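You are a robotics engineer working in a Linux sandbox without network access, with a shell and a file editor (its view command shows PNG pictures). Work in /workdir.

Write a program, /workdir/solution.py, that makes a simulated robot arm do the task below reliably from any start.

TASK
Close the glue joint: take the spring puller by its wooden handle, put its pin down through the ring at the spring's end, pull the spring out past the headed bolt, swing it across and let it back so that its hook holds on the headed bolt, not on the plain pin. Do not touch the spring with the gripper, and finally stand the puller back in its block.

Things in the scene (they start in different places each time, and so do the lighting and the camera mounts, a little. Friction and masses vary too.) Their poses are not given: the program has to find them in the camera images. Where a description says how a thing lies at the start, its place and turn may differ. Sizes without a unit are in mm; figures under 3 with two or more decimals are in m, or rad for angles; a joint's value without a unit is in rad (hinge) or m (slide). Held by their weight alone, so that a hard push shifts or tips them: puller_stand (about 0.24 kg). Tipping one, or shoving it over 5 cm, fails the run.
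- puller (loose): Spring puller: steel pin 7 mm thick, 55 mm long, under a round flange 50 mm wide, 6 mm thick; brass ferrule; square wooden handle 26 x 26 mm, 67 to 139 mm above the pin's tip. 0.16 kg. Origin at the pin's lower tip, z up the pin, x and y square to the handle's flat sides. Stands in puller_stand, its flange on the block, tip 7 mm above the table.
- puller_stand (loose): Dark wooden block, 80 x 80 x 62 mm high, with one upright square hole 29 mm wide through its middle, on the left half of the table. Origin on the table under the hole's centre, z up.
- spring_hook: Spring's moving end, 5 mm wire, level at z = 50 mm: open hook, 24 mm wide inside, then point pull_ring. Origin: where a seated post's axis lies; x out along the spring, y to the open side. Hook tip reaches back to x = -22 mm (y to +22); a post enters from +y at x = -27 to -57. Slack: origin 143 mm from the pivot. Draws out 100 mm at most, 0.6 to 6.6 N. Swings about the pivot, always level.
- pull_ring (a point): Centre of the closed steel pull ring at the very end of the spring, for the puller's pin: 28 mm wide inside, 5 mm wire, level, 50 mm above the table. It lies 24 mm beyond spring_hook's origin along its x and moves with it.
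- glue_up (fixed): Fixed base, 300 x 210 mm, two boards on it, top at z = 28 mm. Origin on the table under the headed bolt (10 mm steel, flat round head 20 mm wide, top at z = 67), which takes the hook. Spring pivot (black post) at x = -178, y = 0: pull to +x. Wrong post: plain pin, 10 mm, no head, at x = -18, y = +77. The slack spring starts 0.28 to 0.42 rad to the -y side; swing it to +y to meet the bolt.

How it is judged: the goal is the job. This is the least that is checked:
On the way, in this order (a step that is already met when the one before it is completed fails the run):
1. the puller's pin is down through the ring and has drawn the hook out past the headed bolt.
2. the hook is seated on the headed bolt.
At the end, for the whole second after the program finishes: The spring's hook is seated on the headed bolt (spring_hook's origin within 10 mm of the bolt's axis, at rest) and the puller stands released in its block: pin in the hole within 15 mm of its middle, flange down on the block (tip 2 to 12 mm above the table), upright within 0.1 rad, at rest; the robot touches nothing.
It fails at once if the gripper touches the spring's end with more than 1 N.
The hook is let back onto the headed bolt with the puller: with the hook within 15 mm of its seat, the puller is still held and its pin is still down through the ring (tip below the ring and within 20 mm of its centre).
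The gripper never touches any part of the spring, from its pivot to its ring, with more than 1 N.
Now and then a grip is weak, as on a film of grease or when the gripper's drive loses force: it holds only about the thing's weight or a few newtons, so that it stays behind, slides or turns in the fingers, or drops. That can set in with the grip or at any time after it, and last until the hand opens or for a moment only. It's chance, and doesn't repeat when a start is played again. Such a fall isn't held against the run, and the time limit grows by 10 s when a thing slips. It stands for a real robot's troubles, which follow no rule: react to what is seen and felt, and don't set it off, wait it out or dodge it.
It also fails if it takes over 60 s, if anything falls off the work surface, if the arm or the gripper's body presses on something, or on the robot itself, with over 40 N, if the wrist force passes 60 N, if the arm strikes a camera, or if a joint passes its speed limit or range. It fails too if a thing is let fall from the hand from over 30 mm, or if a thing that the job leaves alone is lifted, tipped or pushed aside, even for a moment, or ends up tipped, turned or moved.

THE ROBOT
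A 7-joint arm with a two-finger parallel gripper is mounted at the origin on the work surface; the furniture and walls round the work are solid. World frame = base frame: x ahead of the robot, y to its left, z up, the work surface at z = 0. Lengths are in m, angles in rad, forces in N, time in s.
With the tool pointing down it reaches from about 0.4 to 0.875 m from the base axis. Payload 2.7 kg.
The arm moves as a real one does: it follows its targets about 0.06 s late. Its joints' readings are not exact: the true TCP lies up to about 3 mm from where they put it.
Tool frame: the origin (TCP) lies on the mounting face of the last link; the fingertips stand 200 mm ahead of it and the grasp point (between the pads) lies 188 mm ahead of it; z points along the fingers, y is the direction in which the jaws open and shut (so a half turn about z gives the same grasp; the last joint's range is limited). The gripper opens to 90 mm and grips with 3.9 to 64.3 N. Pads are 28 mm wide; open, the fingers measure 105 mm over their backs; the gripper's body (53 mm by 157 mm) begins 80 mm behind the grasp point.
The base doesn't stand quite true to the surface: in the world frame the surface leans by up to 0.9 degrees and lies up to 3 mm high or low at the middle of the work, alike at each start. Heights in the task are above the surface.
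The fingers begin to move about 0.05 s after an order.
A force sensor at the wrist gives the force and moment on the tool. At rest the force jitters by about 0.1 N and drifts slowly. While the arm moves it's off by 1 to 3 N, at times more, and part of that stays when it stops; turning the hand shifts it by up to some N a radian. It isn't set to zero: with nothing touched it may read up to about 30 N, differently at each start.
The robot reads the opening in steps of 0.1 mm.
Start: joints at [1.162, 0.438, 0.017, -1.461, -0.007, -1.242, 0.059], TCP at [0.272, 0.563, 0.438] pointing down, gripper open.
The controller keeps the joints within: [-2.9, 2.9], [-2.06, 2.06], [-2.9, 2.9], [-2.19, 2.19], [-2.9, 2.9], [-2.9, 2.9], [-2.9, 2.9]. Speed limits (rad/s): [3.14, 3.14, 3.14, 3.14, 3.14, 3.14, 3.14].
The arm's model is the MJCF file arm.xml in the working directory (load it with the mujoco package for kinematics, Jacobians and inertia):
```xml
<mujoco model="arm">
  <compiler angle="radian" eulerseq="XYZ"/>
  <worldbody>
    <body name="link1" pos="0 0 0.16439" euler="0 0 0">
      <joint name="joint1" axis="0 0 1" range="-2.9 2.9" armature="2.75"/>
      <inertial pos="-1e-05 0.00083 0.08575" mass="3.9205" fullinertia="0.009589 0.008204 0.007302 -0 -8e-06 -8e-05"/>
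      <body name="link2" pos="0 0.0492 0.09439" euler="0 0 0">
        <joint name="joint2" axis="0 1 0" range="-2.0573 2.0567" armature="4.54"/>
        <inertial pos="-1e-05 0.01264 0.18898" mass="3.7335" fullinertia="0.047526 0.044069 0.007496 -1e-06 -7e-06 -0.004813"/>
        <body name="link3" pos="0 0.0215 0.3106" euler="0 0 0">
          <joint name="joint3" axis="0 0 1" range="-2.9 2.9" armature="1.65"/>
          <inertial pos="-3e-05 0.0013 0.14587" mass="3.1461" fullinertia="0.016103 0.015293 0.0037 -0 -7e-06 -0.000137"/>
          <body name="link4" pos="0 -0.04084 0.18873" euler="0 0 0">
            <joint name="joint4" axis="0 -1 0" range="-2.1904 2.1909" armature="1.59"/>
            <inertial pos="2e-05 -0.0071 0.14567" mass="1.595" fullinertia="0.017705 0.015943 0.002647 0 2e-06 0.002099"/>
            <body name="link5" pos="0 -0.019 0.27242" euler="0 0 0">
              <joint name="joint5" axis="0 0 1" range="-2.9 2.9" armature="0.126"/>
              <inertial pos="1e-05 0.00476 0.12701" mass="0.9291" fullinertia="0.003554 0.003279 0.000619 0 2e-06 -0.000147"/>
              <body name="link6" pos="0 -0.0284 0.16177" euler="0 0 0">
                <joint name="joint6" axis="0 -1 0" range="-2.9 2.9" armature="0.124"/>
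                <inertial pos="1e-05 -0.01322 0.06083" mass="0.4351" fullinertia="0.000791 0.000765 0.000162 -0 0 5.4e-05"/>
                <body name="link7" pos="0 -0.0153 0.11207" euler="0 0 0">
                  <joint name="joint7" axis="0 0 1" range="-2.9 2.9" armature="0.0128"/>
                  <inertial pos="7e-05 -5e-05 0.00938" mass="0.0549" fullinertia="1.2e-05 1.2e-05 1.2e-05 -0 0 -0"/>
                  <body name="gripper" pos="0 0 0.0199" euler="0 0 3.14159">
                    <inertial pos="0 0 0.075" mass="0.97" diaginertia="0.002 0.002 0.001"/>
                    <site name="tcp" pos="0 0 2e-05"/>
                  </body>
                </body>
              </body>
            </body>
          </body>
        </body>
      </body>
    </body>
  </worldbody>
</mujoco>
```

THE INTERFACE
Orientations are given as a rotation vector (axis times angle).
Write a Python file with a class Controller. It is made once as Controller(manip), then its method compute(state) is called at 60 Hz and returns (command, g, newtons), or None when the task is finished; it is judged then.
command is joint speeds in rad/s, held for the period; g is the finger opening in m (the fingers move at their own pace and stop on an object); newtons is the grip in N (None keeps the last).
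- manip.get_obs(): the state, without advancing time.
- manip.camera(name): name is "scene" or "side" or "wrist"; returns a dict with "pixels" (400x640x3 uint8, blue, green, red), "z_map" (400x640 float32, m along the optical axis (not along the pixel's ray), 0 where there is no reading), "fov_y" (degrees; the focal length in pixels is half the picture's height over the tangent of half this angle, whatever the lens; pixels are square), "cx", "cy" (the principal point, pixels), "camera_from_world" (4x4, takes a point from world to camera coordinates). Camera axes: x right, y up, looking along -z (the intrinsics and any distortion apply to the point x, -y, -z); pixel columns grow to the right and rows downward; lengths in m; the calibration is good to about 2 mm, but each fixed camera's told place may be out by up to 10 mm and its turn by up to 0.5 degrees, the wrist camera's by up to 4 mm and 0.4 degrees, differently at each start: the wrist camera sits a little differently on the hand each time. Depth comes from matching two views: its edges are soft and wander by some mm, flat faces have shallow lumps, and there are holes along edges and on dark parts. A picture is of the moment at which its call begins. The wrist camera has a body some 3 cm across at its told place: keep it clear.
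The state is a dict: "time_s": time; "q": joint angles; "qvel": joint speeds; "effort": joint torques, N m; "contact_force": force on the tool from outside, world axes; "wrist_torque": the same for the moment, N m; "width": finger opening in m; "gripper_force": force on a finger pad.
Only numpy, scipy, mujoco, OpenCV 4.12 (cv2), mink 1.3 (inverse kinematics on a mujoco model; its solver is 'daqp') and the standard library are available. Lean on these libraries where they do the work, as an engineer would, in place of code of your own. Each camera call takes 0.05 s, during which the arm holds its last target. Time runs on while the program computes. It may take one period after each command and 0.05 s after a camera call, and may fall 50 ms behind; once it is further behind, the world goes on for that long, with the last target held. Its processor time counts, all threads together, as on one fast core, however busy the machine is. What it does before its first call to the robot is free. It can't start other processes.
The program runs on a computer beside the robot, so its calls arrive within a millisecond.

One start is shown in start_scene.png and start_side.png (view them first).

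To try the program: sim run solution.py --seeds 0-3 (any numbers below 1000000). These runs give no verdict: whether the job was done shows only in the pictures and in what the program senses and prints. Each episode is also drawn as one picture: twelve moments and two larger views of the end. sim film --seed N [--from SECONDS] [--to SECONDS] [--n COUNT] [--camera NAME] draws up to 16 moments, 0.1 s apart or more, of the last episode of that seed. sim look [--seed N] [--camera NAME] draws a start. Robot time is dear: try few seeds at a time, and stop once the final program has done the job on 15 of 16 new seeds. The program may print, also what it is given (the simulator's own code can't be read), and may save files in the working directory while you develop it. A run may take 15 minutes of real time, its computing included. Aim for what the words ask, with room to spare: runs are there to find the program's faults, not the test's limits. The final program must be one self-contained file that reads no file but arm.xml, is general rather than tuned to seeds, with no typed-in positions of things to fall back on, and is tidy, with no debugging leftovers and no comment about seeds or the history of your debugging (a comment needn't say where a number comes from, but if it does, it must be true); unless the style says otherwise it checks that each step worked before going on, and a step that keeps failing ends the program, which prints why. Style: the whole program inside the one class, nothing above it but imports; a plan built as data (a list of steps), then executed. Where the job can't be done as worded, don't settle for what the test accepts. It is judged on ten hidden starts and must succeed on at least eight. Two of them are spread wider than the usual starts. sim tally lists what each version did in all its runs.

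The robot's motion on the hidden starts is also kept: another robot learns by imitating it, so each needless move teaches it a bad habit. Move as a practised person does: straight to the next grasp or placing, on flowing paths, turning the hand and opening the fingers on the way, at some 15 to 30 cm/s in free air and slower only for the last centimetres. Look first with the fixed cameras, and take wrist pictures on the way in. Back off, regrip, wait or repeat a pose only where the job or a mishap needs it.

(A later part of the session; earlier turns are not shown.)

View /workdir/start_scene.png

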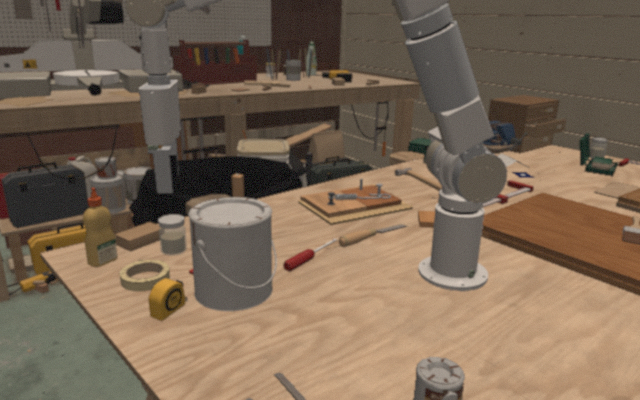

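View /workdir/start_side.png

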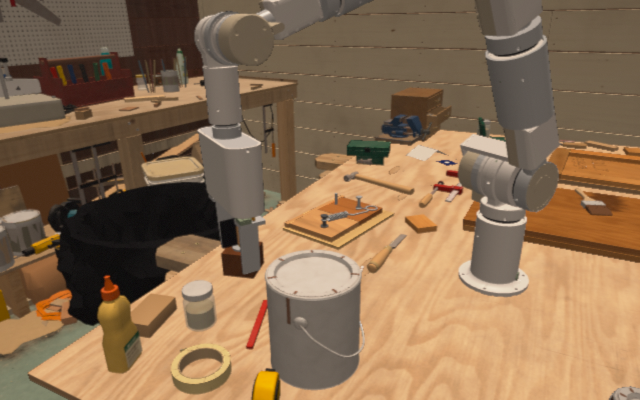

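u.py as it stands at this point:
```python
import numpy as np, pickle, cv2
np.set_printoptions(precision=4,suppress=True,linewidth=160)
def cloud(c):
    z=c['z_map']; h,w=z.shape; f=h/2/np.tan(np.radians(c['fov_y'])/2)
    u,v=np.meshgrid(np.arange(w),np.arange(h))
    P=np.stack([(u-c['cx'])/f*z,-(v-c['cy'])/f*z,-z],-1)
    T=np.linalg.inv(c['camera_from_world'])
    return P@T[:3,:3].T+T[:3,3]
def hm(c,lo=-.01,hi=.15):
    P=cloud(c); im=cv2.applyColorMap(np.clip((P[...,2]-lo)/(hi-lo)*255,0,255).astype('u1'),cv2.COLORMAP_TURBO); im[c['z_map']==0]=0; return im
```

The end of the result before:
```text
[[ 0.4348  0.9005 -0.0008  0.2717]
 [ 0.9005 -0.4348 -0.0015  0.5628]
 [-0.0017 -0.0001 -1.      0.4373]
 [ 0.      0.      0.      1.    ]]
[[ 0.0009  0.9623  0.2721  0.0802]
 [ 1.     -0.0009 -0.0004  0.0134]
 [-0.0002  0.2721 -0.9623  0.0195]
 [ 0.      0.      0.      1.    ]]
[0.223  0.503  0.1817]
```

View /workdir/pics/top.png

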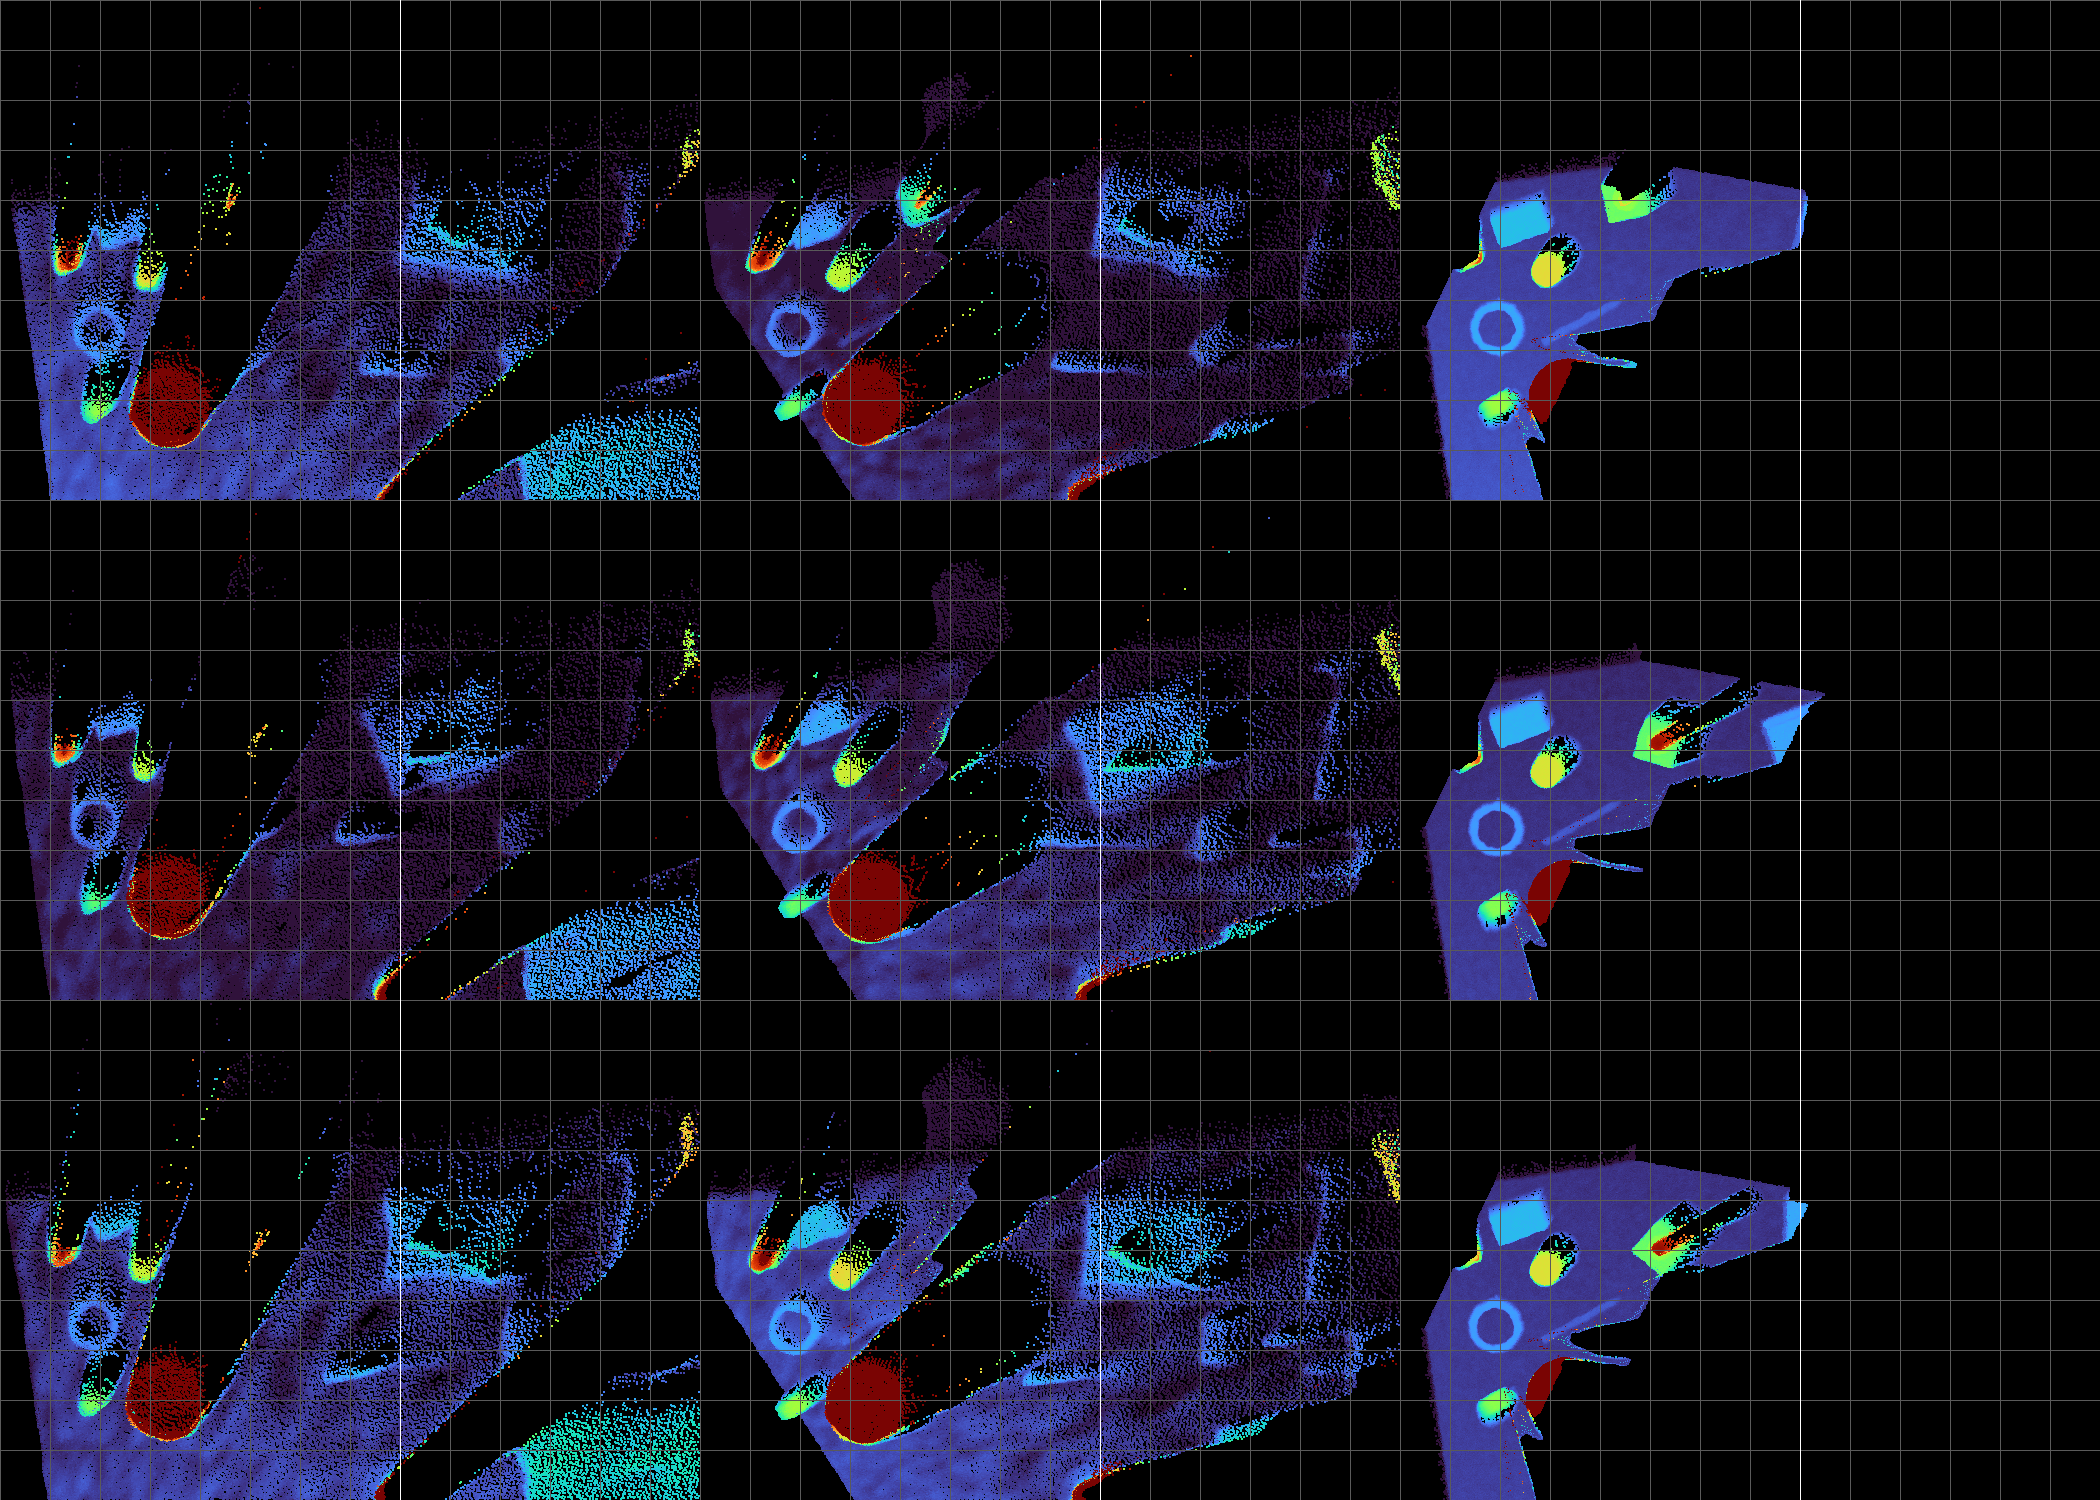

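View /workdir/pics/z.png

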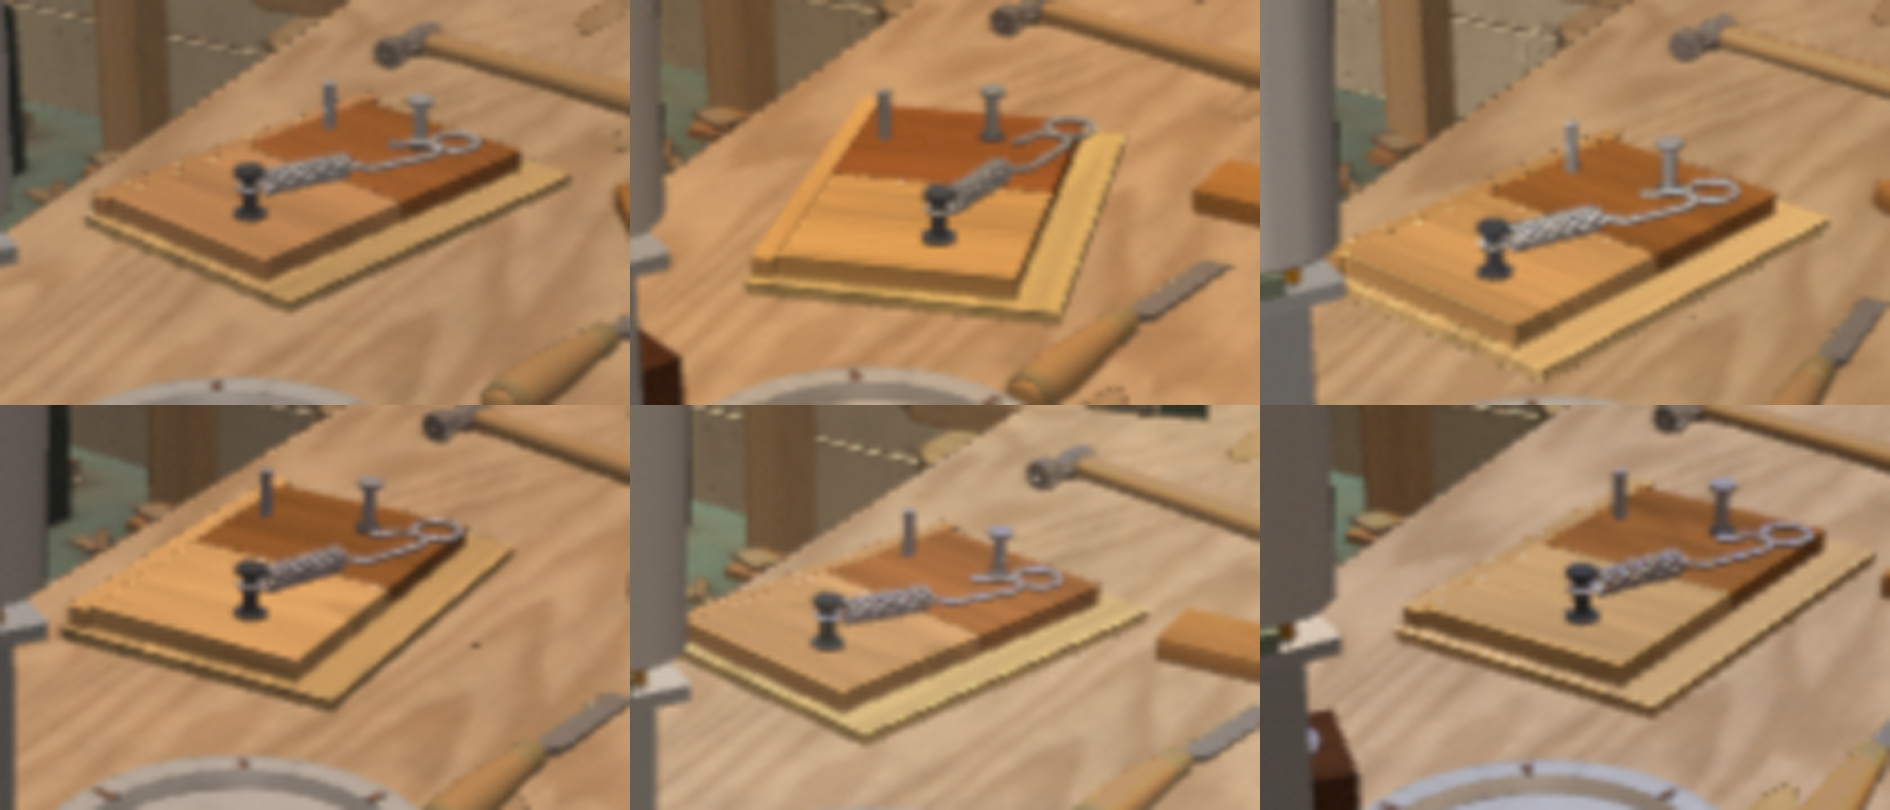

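```bash
cd /workdir; cat > coarse.py <<'E'
from u import *
import time
def view(c):
    z=c['z_map']; P=cloud(c); T=c['camera_from_world']
    Q=P[::5,::5][z[::5,::5]>0]; r=np.hypot(Q[:,0],Q[:,1]); Q=Q[(abs(Q[:,2])<.03)&(r<.9)&(Q[:,0]>.1)]
    A=np.c_[Q[:,:2],np.ones(len(Q))]; pl=np.array([0,0,np.percentile(Q[:,2],35)])
    for tol in (.012,.008,.005,.004):
        k=abs(A@pl-Q[:,2])<tol; pl=np.linalg.lstsq(A[k],Q[k,2],rcond=None)[0]
    return dict(P=P,z=z,T=T,pl=pl,h=P[...,2]-P[...,:2]@pl[:2]-pl[2],f=200/np.tan(np.radians(c['fov_y'])/2),c=(c['cx'],c['cy']),im=c['pixels'])
def proj(v,X):
    C=X@v['T'][:3,:3].T+v['T'][:3,3]; d=-C[...,2]
    return v['c'][0]+v['f']*C[...,0]/d, v['c'][1]-v['f']*C[...,1]/d, d
if __name__=='__main__':
  for i in range(6):
    D=pickle.load(open(f'data/s{i}.pkl','rb')); V=[view(D[n]) for n in('scene','side','wrist')]
    t=time.time()
    g=np.mgrid[0:.9:.008,0:.9:.008].reshape(2,-1).T; r=np.hypot(*g.T); g=g[(r>.35)&(r<.88)]
    a=np.arange(8)*np.pi/4; ring=lambda r,z:np.c_[r*np.cos(a),r*np.sin(a),np.full(8,z)]
    hd=np.c_[np.zeros((8,2)),np.linspace(.085,.13,8)]
    M=np.r_[hd,ring(.03,.06),ring(.034,.1),ring(.01,.165),ring(.075,.045)]
    S=0; parts=[]
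    for v in V:
        X=np.c_[g,g@v['pl'][:2]+v['pl'][2]][:,None]+M
        u,w,d=proj(v,X); z=cv2.remap(v['z'],u.astype('f4'),w.astype('f4'),cv2.INTER_NEAREST)
        gap=z-d; tol=.012+.012*d
        on=(z>0)&(abs(gap)<tol); th=(z>0)&(gap>tol)
        s=on[:,:16].sum(1)-.7*th[:,:16].sum(1)-.7*on[:,16:].sum(1); parts.append(s); S=S+s
    k=S.argmax(); far=np.linalg.norm(g-g[k],axis=1)>.06; k2=np.where(far,S,-99).argmax()
    print(i,g[k],S[k],[round(p[k],1) for p in parts],g[k2],S[k2],round(time.time()-t,3),V[2]['pl'])
E
python coarse.py
```

```text
0 [0.592 0.368] 22.9 [np.float64(-0.4), np.float64(15.0), np.float64(8.3)] [0.488 0.672] 17.200000000000003 0.108 [-0.0113  0.0005  0.0046]
1 [0.52  0.288] 19.0 [np.float64(4.0), np.float64(1.0), np.float64(14.0)] [0.488 0.68 ] 18.3 0.096 [-0.0082 -0.0018  0.0007]
2 [0.536 0.328] 24.3 [np.float64(6.3), np.float64(3.0), np.float64(15.0)] [0.48  0.688] 18.0 0.086 [-0.0031 -0.0022  0.0019]
3 [0.488 0.384] 27.0 [np.float64(4.0), np.float64(8.0), np.float64(15.0)] [0.464 0.688] 18.700000000000003 0.08 [-0.0093 -0.001   0.0041]
4 [0.592 0.36 ] 35.0 [np.float64(10.0), np.float64(16.0), np.float64(9.0)] [0.464 0.696] 14.300000000000002 0.095 [-0.0079 -0.0019 -0.0009]
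5 [0.496 0.288] 21.0 [np.float64(6.0), np.float64(0.0), np.float64(15.0)] [0.48  0.688] 18.7 0.078 [-0.0054 -0.0007  0.0004]
```

```bash
cd /workdir; cat > explore.py <<'E'
import numpy as np, pickle, cv2, mujoco, mink
from scipy.spatial.transform import Rotation as Rot
def cloud(c):
    z=c['z_map']; h,w=z.shape; f=h/2/np.tan(np.radians(c['fov_y'])/2)
    u,v=np.meshgrid(np.arange(w),np.arange(h))
    P=np.stack([(u-c['cx'])/f*z,-(v-c['cy'])/f*z,-z],-1)
    T=np.linalg.inv(c['camera_from_world'])
    return P@T[:3,:3].T+T[:3,3]
class Controller:
    DT=1/60
    def __init__(s,m):
        s.m=m; s.model=mujoco.MjModel.from_xml_path('arm.xml'); s.cfg=mink.Configuration(s.model)
        s.task=mink.FrameTask('tcp','site',1.,.5); s.post=mink.PostureTask(s.model,[1e-3,1e-3,2e-2,1e-3,1e-3,1e-3,1e-3])
        s.lim=[mink.ConfigurationLimit(s.model)]; s.gen=None; s.g=.09; s.N=50; s.log=[]; s.pics=[]
    def compute(s,st):
        s.st=st
        if s.gen is None:
            s.cfg.update(st['q']); s.post.set_target(st['q']); T=s.cfg.get_transform_frame_to_world('tcp','site').as_matrix()
            s.R=Rot.from_matrix(T[:3,:3]); s.p=T[:3,3]+.188*T[:3,2]; s.strokes=[]; s.gen=s.run()
        try: next(s.gen)
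        except StopIteration:
            pickle.dump((s.log,s.pics),open(f'data/e{s.id}.pkl','wb')); return None
        p,R=s.p.copy(),s.R
        for k in reversed(s.strokes):
            k[0]=min(1,k[0]+s.DT/k[1]); t=k[0]; left=1-t**3*(10-15*t+6*t*t); p-=left*k[2]; R=Rot.from_rotvec(-left*k[3])*R
        M=R.as_matrix()
        s.task.set_target(mink.SE3.from_rotation_and_translation(mink.SO3.from_matrix(M),p-.188*M[:,2]))
        v=mink.solve_ik(s.cfg,[s.task,s.post],s.DT,'daqp',damping=1e-5,limits=s.lim); s.cfg.integrate_inplace(v,s.DT)
        s.log.append(dict(st,qr=s.cfg.q,p=p))
        return v,s.g,s.N
    def move(s,p,yaw,T,until=1):
        R=Rot.from_euler('z',yaw)*Rot.from_euler('x',np.pi); p=np.array(p,float)
        k=[0,T,p-s.p,(R*s.R.inv()).as_rotvec()]; s.strokes.append(k); s.p,s.R=p,R
        yield from s.till(until)
    def till(s,u):
        while s.strokes[-1][0]<u: yield
    def wait(s,T):
        for _ in range(int(T*60)): yield
    def pic(s,tag):
        c=s.m.camera('wrist'); s.pics.append((tag,c,s.st)); return c
    def run(s):
        c=s.m.camera('scene'); s.id=[283107,329356,290737,310031,309661,331877].index(abs(int(c['camera_from_world'][0][3]*1e6)))
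        xy=[(.592,.368),(.52,.288),(.536,.328),(.488,.384),(.592,.36),(.496,.288)][s.id]
        s.pic('start')
        yield from s.move([*xy,.2],.5,1.8,.6); s.pic('way')
        yield from s.till(.8); s.pic('way2')
        yield from s.till(1); yield from s.wait(.3); c=s.pic('over')
        P=cloud(c); k=(np.linalg.norm(P[...,:2]-xy,axis=-1)<.05)&(abs(P[...,2]-.143)<.01); Q=P[k]
        (x,y),wh,a=cv2.minAreaRect(Q[:,:2].astype('f4')*1000); top=np.median(Q[:,2]); print(x,y,wh,a,top)
        yaw=(np.radians(a)-.4+np.pi/4)%(np.pi/2)-np.pi/4+.4; xy=np.array([x,y])/1000; z=top-.035
        yield from s.move([*xy,.175],yaw,.7); s.pic('near')
        yield from s.move([*xy,z],yaw,.8); yield from s.wait(.2); s.pic('down'); s.g=0
        yield from s.wait(1.2); s.pic('closed')
        yield from s.move([*xy,z+.1],yaw,.9); yield from s.wait(.2); s.pic('lifted')
        yield from s.move([.52,-.1,z+.1],0,2.2,.6); s.pic('carry')
        yield from s.till(.8); s.pic('carry2')
        yield from s.till(1); yield from s.wait(.3); s.pic('overglue')
        yield from s.move([.49,-.18,z+.08],0,.8); yield from s.wait(.3); s.pic('overring')
E
sim run explore.py --seeds 0-2; cat > v3.py <<'E'
from u import *
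import sys
for i in range(3):
    log,pics=pickle.load(open(f'data/e{i}.pkl','rb')); I=[c['pixels'] for _,c,_ in pics]
    cv2.imwrite(f'pics/e{i}.png',np.vstack([np.hstack(I[k:k+3]) for k in range(0,12,3)]))
E
python v3.py
```

View /workdir/pics/e0.png

```text
seed 0: ran (11.68 s)
  peaks (forces smoothed over 0.04 s; joint_speed as a share of its limit): {'wrist_N': 4.6, 'joint_speed': 0.2}
  printed:
    604.2156982421875 350.8316955566406 (26.71531105041504, 25.343034744262695) 25.44782066345215 0.14296214584042335
seed 1: ran (11.68 s)
  peaks (forces smoothed over 0.04 s; joint_speed as a share of its limit): {'wrist_N': 3.69, 'joint_speed': 0.54}
  printed:
    513.206298828125 287.6522216796875 (26.997312545776367, 26.06510353088379) 66.4697494506836 0.14127752240524188
seed 2: ran (11.68 s)
  peaks (forces smoothed over 0.04 s; joint_speed as a share of its limit): {'wrist_N': 4.04, 'joint_speed': 0.52}
  printed:
    531.7279052734375 314.34771728515625 (26.134601593017578, 26.850723266601562) 64.0474853515625 0.14184342276296852
seed 0 drawn, picture: /workdir/pics/film_9_0.png
seed 1 drawn, picture: /workdir/pics/film_9_1.png
seed 2 drawn, picture: /workdir/pics/film_9_2.png
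3 run
```

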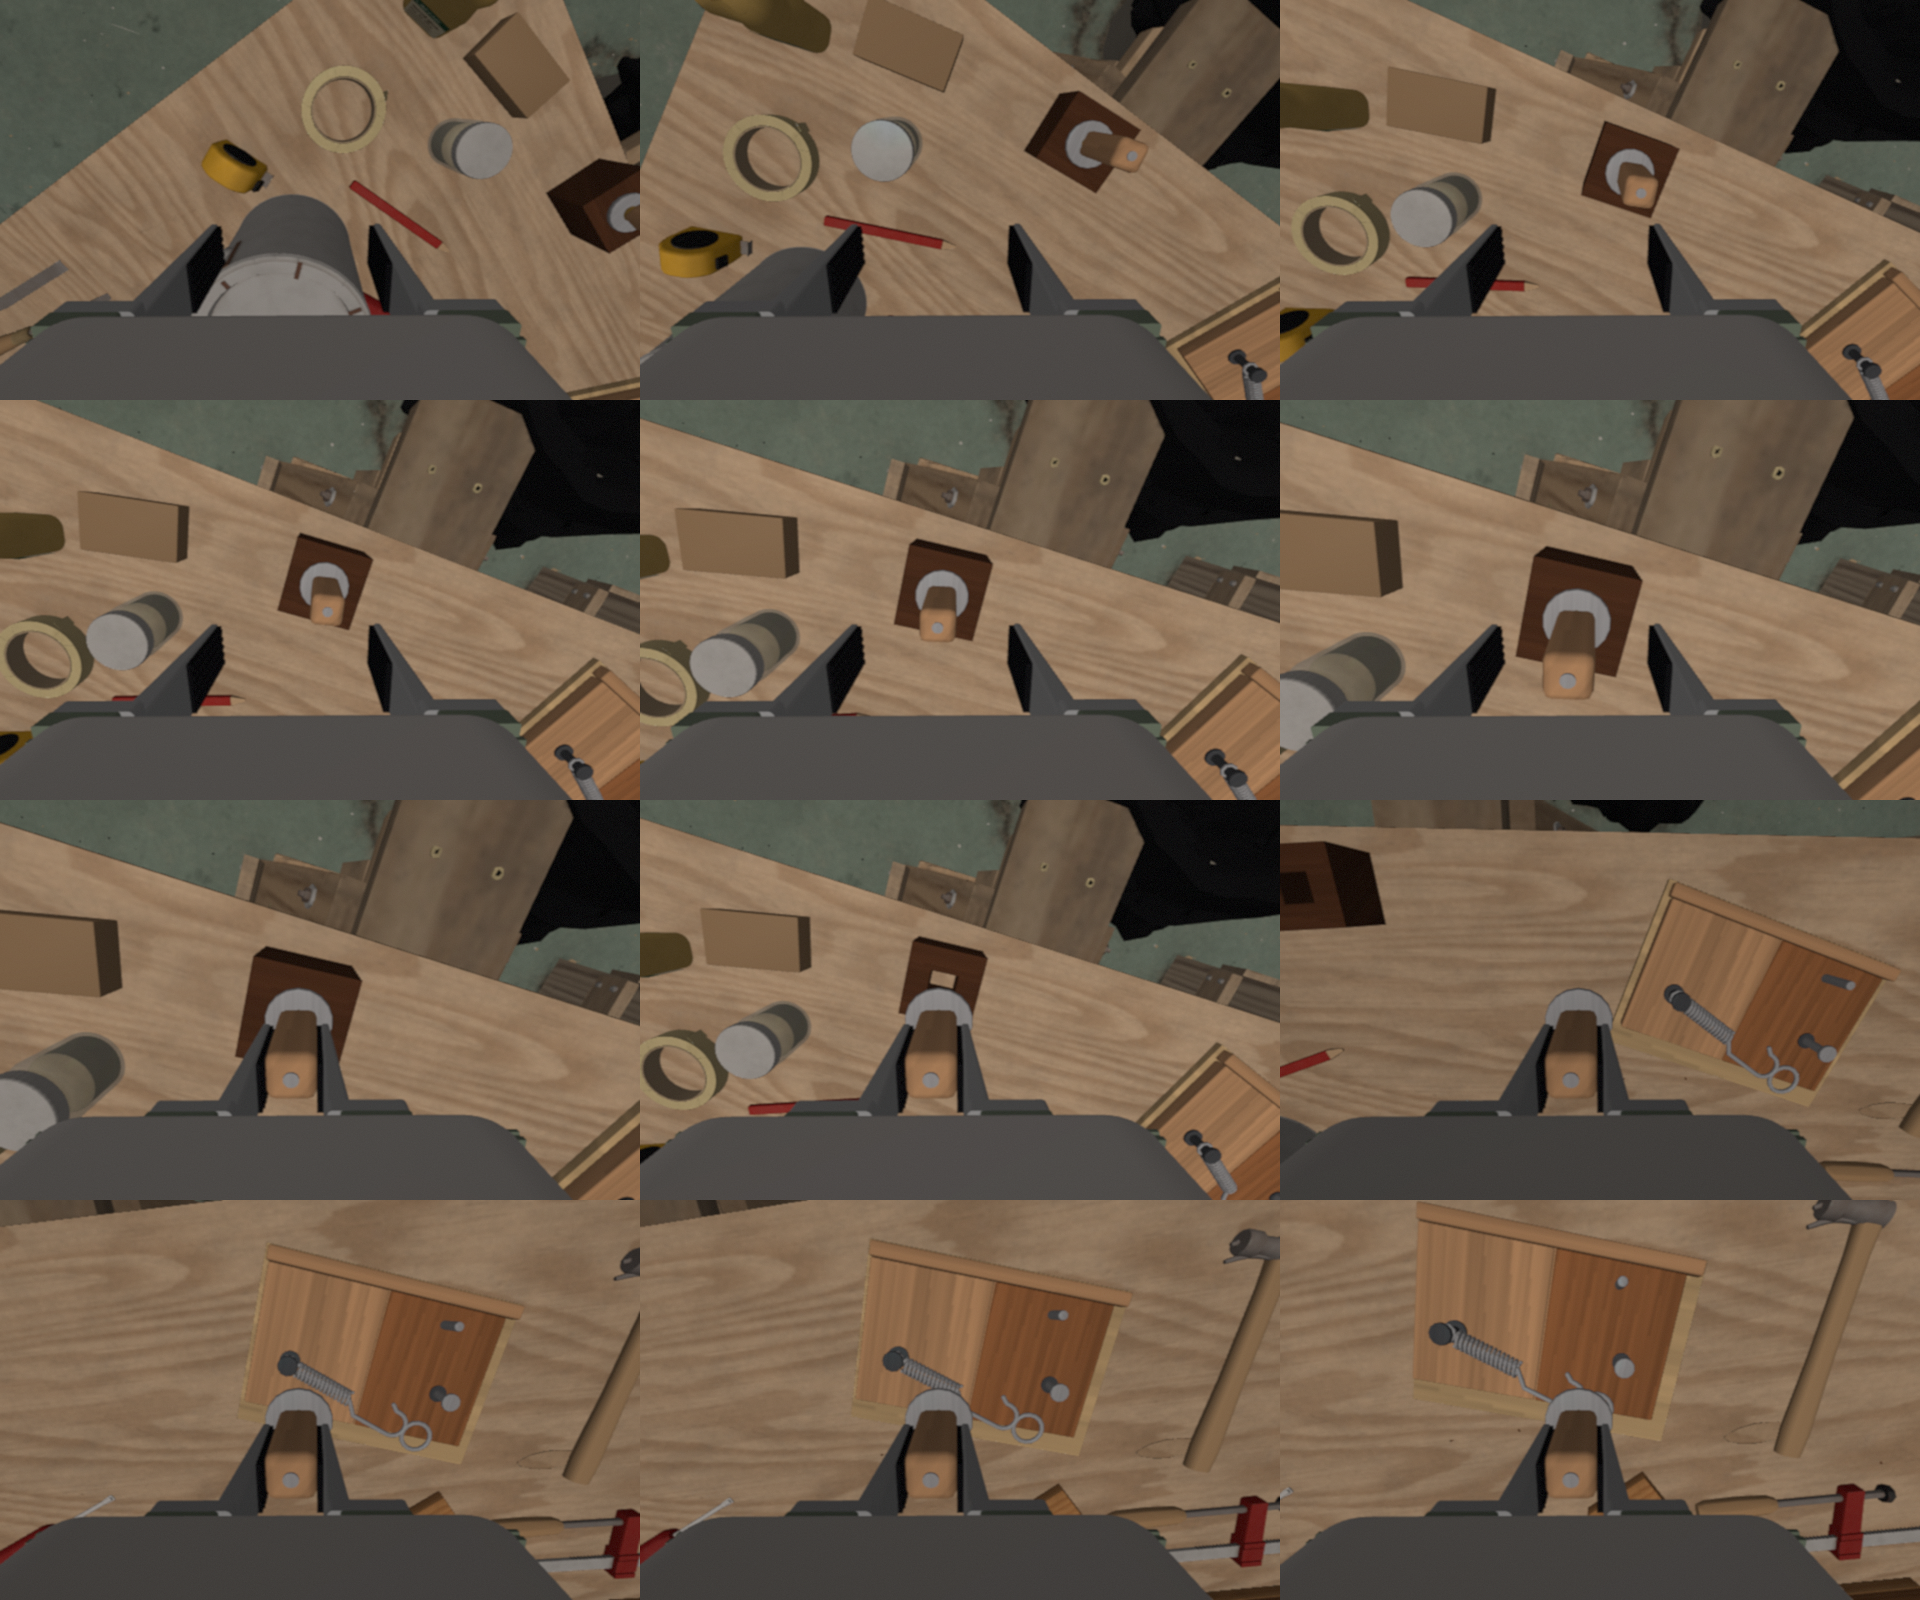

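```bash
cd /workdir; cat > v4.py <<'E'
from u import *
rows=[]
for i in range(3):
    log,pics=pickle.load(open(f'data/e{i}.pkl','rb')); c=pics[9][1]
    s=cv2.cvtColor(cv2.cvtColor(c['pixels'],cv2.COLOR_BGR2HSV)[...,1],cv2.COLOR_GRAY2BGR)
    rows.append(np.hstack([cv2.resize(x[70:320,200:520],None,fx=2,fy=2,interpolation=cv2.INTER_NEAREST) for x in (c['pixels'],cv2.applyColorMap(s,cv2.COLORMAP_TURBO),hm(c,0,.26))]))
    if i==0:
        for l in log[::12]: print(round(l['time_s'],2),(l['qr']-l['q'])*1000//1,l['contact_force'].round(1),l['wrist_torque'].round(2),round(l['width'],4),round(l['gripper_force'],1))
        print([ (round(l['time_s'],3),round(float(l['qvel'][0]),2)) for l in log[60:78]])
cv2.imwrite('pics/z.png',np.vstack(rows))
E
python v4.py
```

View /workdir/pics/z.png

```text
0.0 [-1. -1. -1. -1.  0.  0.  0.] [ 2.7  4.9 -8.3] [ 0.11 -0.15 -0.06] 0.0897 0.0
0.3 [-8. -1. -1. -3. -1.  1.  0.] [ 1.9  5.2 -8. ] [ 0.13 -0.11 -0.04] 0.0897 0.0
0.5 [-23.  -1.  -1.  -9.  -1.   5.   1.] [ 1.8  5.6 -7.5] [ 0.14 -0.1  -0.04] 0.0897 0.0
0.7 [-36.   4.  -1.  -5.  -1.   6.   1.] [ 0.5  5.2 -8.3] [ 0.13 -0.09 -0.05] 0.0897 0.0
0.9 [-44.  19.  -1.   5.  -1.   5.   2.] [ 1.2  3.9 -8.4] [ 0.13 -0.13 -0.05] 0.0897 0.0
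1.1 [-42.  26.  -1.  22.  -1.   1.   4.] [ 3.   4.8 -9. ] [ 0.09 -0.13 -0.04] 0.0897 0.0
1.35 [-33.  27.  -1.  27.  -2.  -6.   5.] [  0.8   7.3 -10.8] [ 0.12 -0.03 -0.05] 0.0897 0.0
1.55 [-19.  21.  -1.  22.  -3. -10.   4.] [ 3.   5.8 -8. ] [ 0.05 -0.17 -0.04] 0.0897 0.0
1.8 [-8.  9. -1.  8. -2. -4.  1.] [ 2.4  5.3 -8.6] [ 0.06 -0.14 -0.04] 0.0897 0.0
2.0 [-1.  1. -1. -1. -1. -1.  0.] [ 3.2  4.9 -8.4] [ 0.08 -0.14 -0.04] 0.0897 0.0
2.2 [-1.  1. -1. -1. -1. -1.  0.] [ 2.7  5.2 -8.7] [ 0.1  -0.11 -0.04] 0.0897 0.0
2.45 [-2.  1. -1. -2. -1.  1.  0.] [ 2.8  5.3 -8.7] [ 0.08 -0.11 -0.04] 0.0897 0.0
2.65 [ -7.   4.  -1. -11.   0.  12.   4.] [ 3.2  5.1 -7.9] [ 0.1  -0.11 -0.04] 0.0897 0.0
2.85 [-5.  3. -1. -8.  0.  8.  3.] [ 3.3  3.7 -7.9] [ 0.05 -0.11 -0.04] 0.0897 0.0
3.05 [ 0.  0. -1. -2.  0.  0.  0.] [ 3.1  4.6 -8.5] [ 0.07 -0.13 -0.04] 0.0897 0.0
3.3 [ 0.  5. -1. -8. -1.  9.  0.] [ 3.   4.6 -7.9] [ 0.09 -0.11 -0.03] 0.0897 0.0
3.5 [  0.  11.   0. -12.   0.  19.   0.] [ 3.7  5.4 -9.1] [ 0.08 -0.11 -0.04] 0.0897 0.0
3.7 [ 0.  6.  0. -6.  0. 12.  0.] [ 2.7  4.2 -8.4] [ 0.09 -0.11 -0.03] 0.0897 0.0
3.9 [ 0. -1.  0. -1. -1.  0.  0.] [ 2.9  4.5 -9.1] [ 0.09 -0.11 -0.03] 0.0897 0.0
4.1 [ 0. -1.  0. -1. -1. -1.  0.] [ 2.6  4.8 -8.3] [ 0.08 -0.1  -0.03] 0.0897 0.0
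4.35 [ 0. -1.  0. -1. -1. -1. -1.] [ 2.7  4.8 -8.2] [ 0.08 -0.1  -0.03] 0.0766 0.0
4.55 [ 0. -1.  0. -1.  0. -1.  0.] [ 2.9  5.1 -8.2] [ 0.08 -0.11 -0.03] 0.0528 0.0
4.75 [ 0. -1.  0. -1.  0. -1.  0.] [ 3.   4.7 -8.1] [ 0.1  -0.11 -0.04] 0.0288 0.1
4.95 [ 0. -1.  0. -1.  0. -1.  0.] [ 2.8  4.9 -8.2] [ 0.12 -0.1  -0.03] 0.0258 49.9
5.15 [ 0. -1.  0. -1.  0. -1.  0.] [ 2.7  4.9 -8.3] [ 0.1  -0.09 -0.04] 0.0258 49.9
5.35 [ 0. -1.  0. -1.  0. -1.  0.] [ 2.9  5.  -7.9] [ 0.11 -0.1  -0.03] 0.0258 49.9
5.6 [  0.  -8.   0.   7.   1. -16.  -1.] [  2.7   5.1 -10.3] [ 0.1  -0.12 -0.03] 0.0258 36.1
5.8 [  0. -14.   0.  15.   1. -28.  -1.] [ 3.9  4.4 -9.6] [ 0.09 -0.11 -0.04] 0.0258 36.0
6.0 [ -1.  -8.   0.  15.   2. -26.  -2.] [ 4.4  5.9 -8.2] [ 0.08 -0.1  -0.04] 0.0258 36.0
6.2 [-1.  0.  0.  3.  2. -8. -2.] [ 2.8  4.6 -8.4] [ 0.08 -0.11 -0.03] 0.0258 36.0
6.4 [-1.  1.  0. -1.  2. -1. -1.] [  2.9   4.9 -10.1] [ 0.09 -0.1  -0.03] 0.0258 36.0
6.65 [-1.  1.  0. -2.  1.  0. -1.] [ 3.   4.9 -9.9] [ 0.08 -0.1  -0.03] 0.0258 36.0
6.85 [-10.  -8.   0. -18.   0.   8.  -1.] [ 4.   5.9 -9. ] [ 0.2  -0.14 -0.04] 0.0258 36.0
7.05 [-18. -16.   0. -29.   0.  12.  -2.] [ 3.   4.6 -8.8] [ 0.14 -0.1  -0.03] 0.0258 36.0
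7.25 [-27. -22.   0. -38.   0.  15.  -5.] [  2.3   6.4 -11.1] [ 0.12 -0.11 -0.03] 0.0258 36.0
7.45 [-38. -24.  -1. -40.   0.  15. -10.] [ 1.8  7.9 -9.6] [ 0.11 -0.11 -0.03] 0.0258 36.0
7.65 [-46. -20.  -1. -34.   0.  12. -16.] [  0.9   4.1 -10.4] [ 0.09 -0.1  -0.03] 0.0258 36.0
7.85 [-48. -12.  -1. -22.   0.   8. -20.] [ 4.3  5.2 -8.8] [ 0.06 -0.09 -0.02] 0.0258 36.0
8.1 [-44.  -6.  -1. -13.  -1.   4. -19.] [ 3.1  5.  -8.7] [ 0.1  -0.09 -0.03] 0.0258 36.0
8.3 [-31.   0.  -1.  -5.  -1.   3. -14.] [ 3.9  3.3 -9.5] [ 0.01 -0.06 -0.02] 0.0258 36.0
8.55 [-16.   1.  -2.  -2.  -1.   1.  -7.] [  3.4   4.3 -10. ] [ 0.09 -0.08 -0.01] 0.0258 36.0
8.75 [-4.  1. -1. -1. -1.  0. -2.] [ 3.7  4.6 -9.6] [ 0.04 -0.06 -0.02] 0.0258 36.0
8.95 [-1.  1. -2. -1. -1.  0.  0.] [ 2.7  4.8 -9.7] [ 0.07 -0.07 -0.01] 0.0258 36.0
9.15 [-1.  1. -2. -1. -1.  0.  0.] [ 2.9  4.8 -9.7] [ 0.08 -0.06 -0.01] 0.0258 36.0
9.4 [-11.   0.  -2.  -5.  -1.   2.  -9.] [ 2.5  5.4 -8.8] [ 0.15 -0.09 -0.02] 0.0258 36.0
9.6 [-27.   1.  -2.  -9.  -1.   7. -25.] [ 5.2  3.9 -7.4] [ 0.12 -0.09 -0.02] 0.0258 36.0
9.8 [-20.   6.  -2.  -5.  -1.   5. -21.] [ 2.7  4.5 -9.3] [ 0.03 -0.04 -0.02] 0.0258 36.0
10.0 [ 0.  6. -2. -1. -1.  0. -3.] [  2.6   4.5 -10.2] [-0.01 -0.03 -0.01] 0.0258 36.0
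10.2 [ 1.  2. -2. -1. -1. -1.  0.] [ 2.9  5.1 -9.9] [ 0.09 -0.07 -0.02] 0.0258 36.0
[(1.1, -0.6), (1.117, -0.6), (1.133, -0.59), (1.15, -0.58), (1.167, -0.58), (1.183, -0.57), (1.25, -0.25), (1.267, -0.21), (1.283, -0.24), (1.3, -0.3), (1.317, -0.36), (1.333, -0.4), (1.35, -0.43), (1.367, -0.44), (1.383, -0.45), (1.4, -0.45), (1.417, -0.44), (1.433, -0.43)]
```

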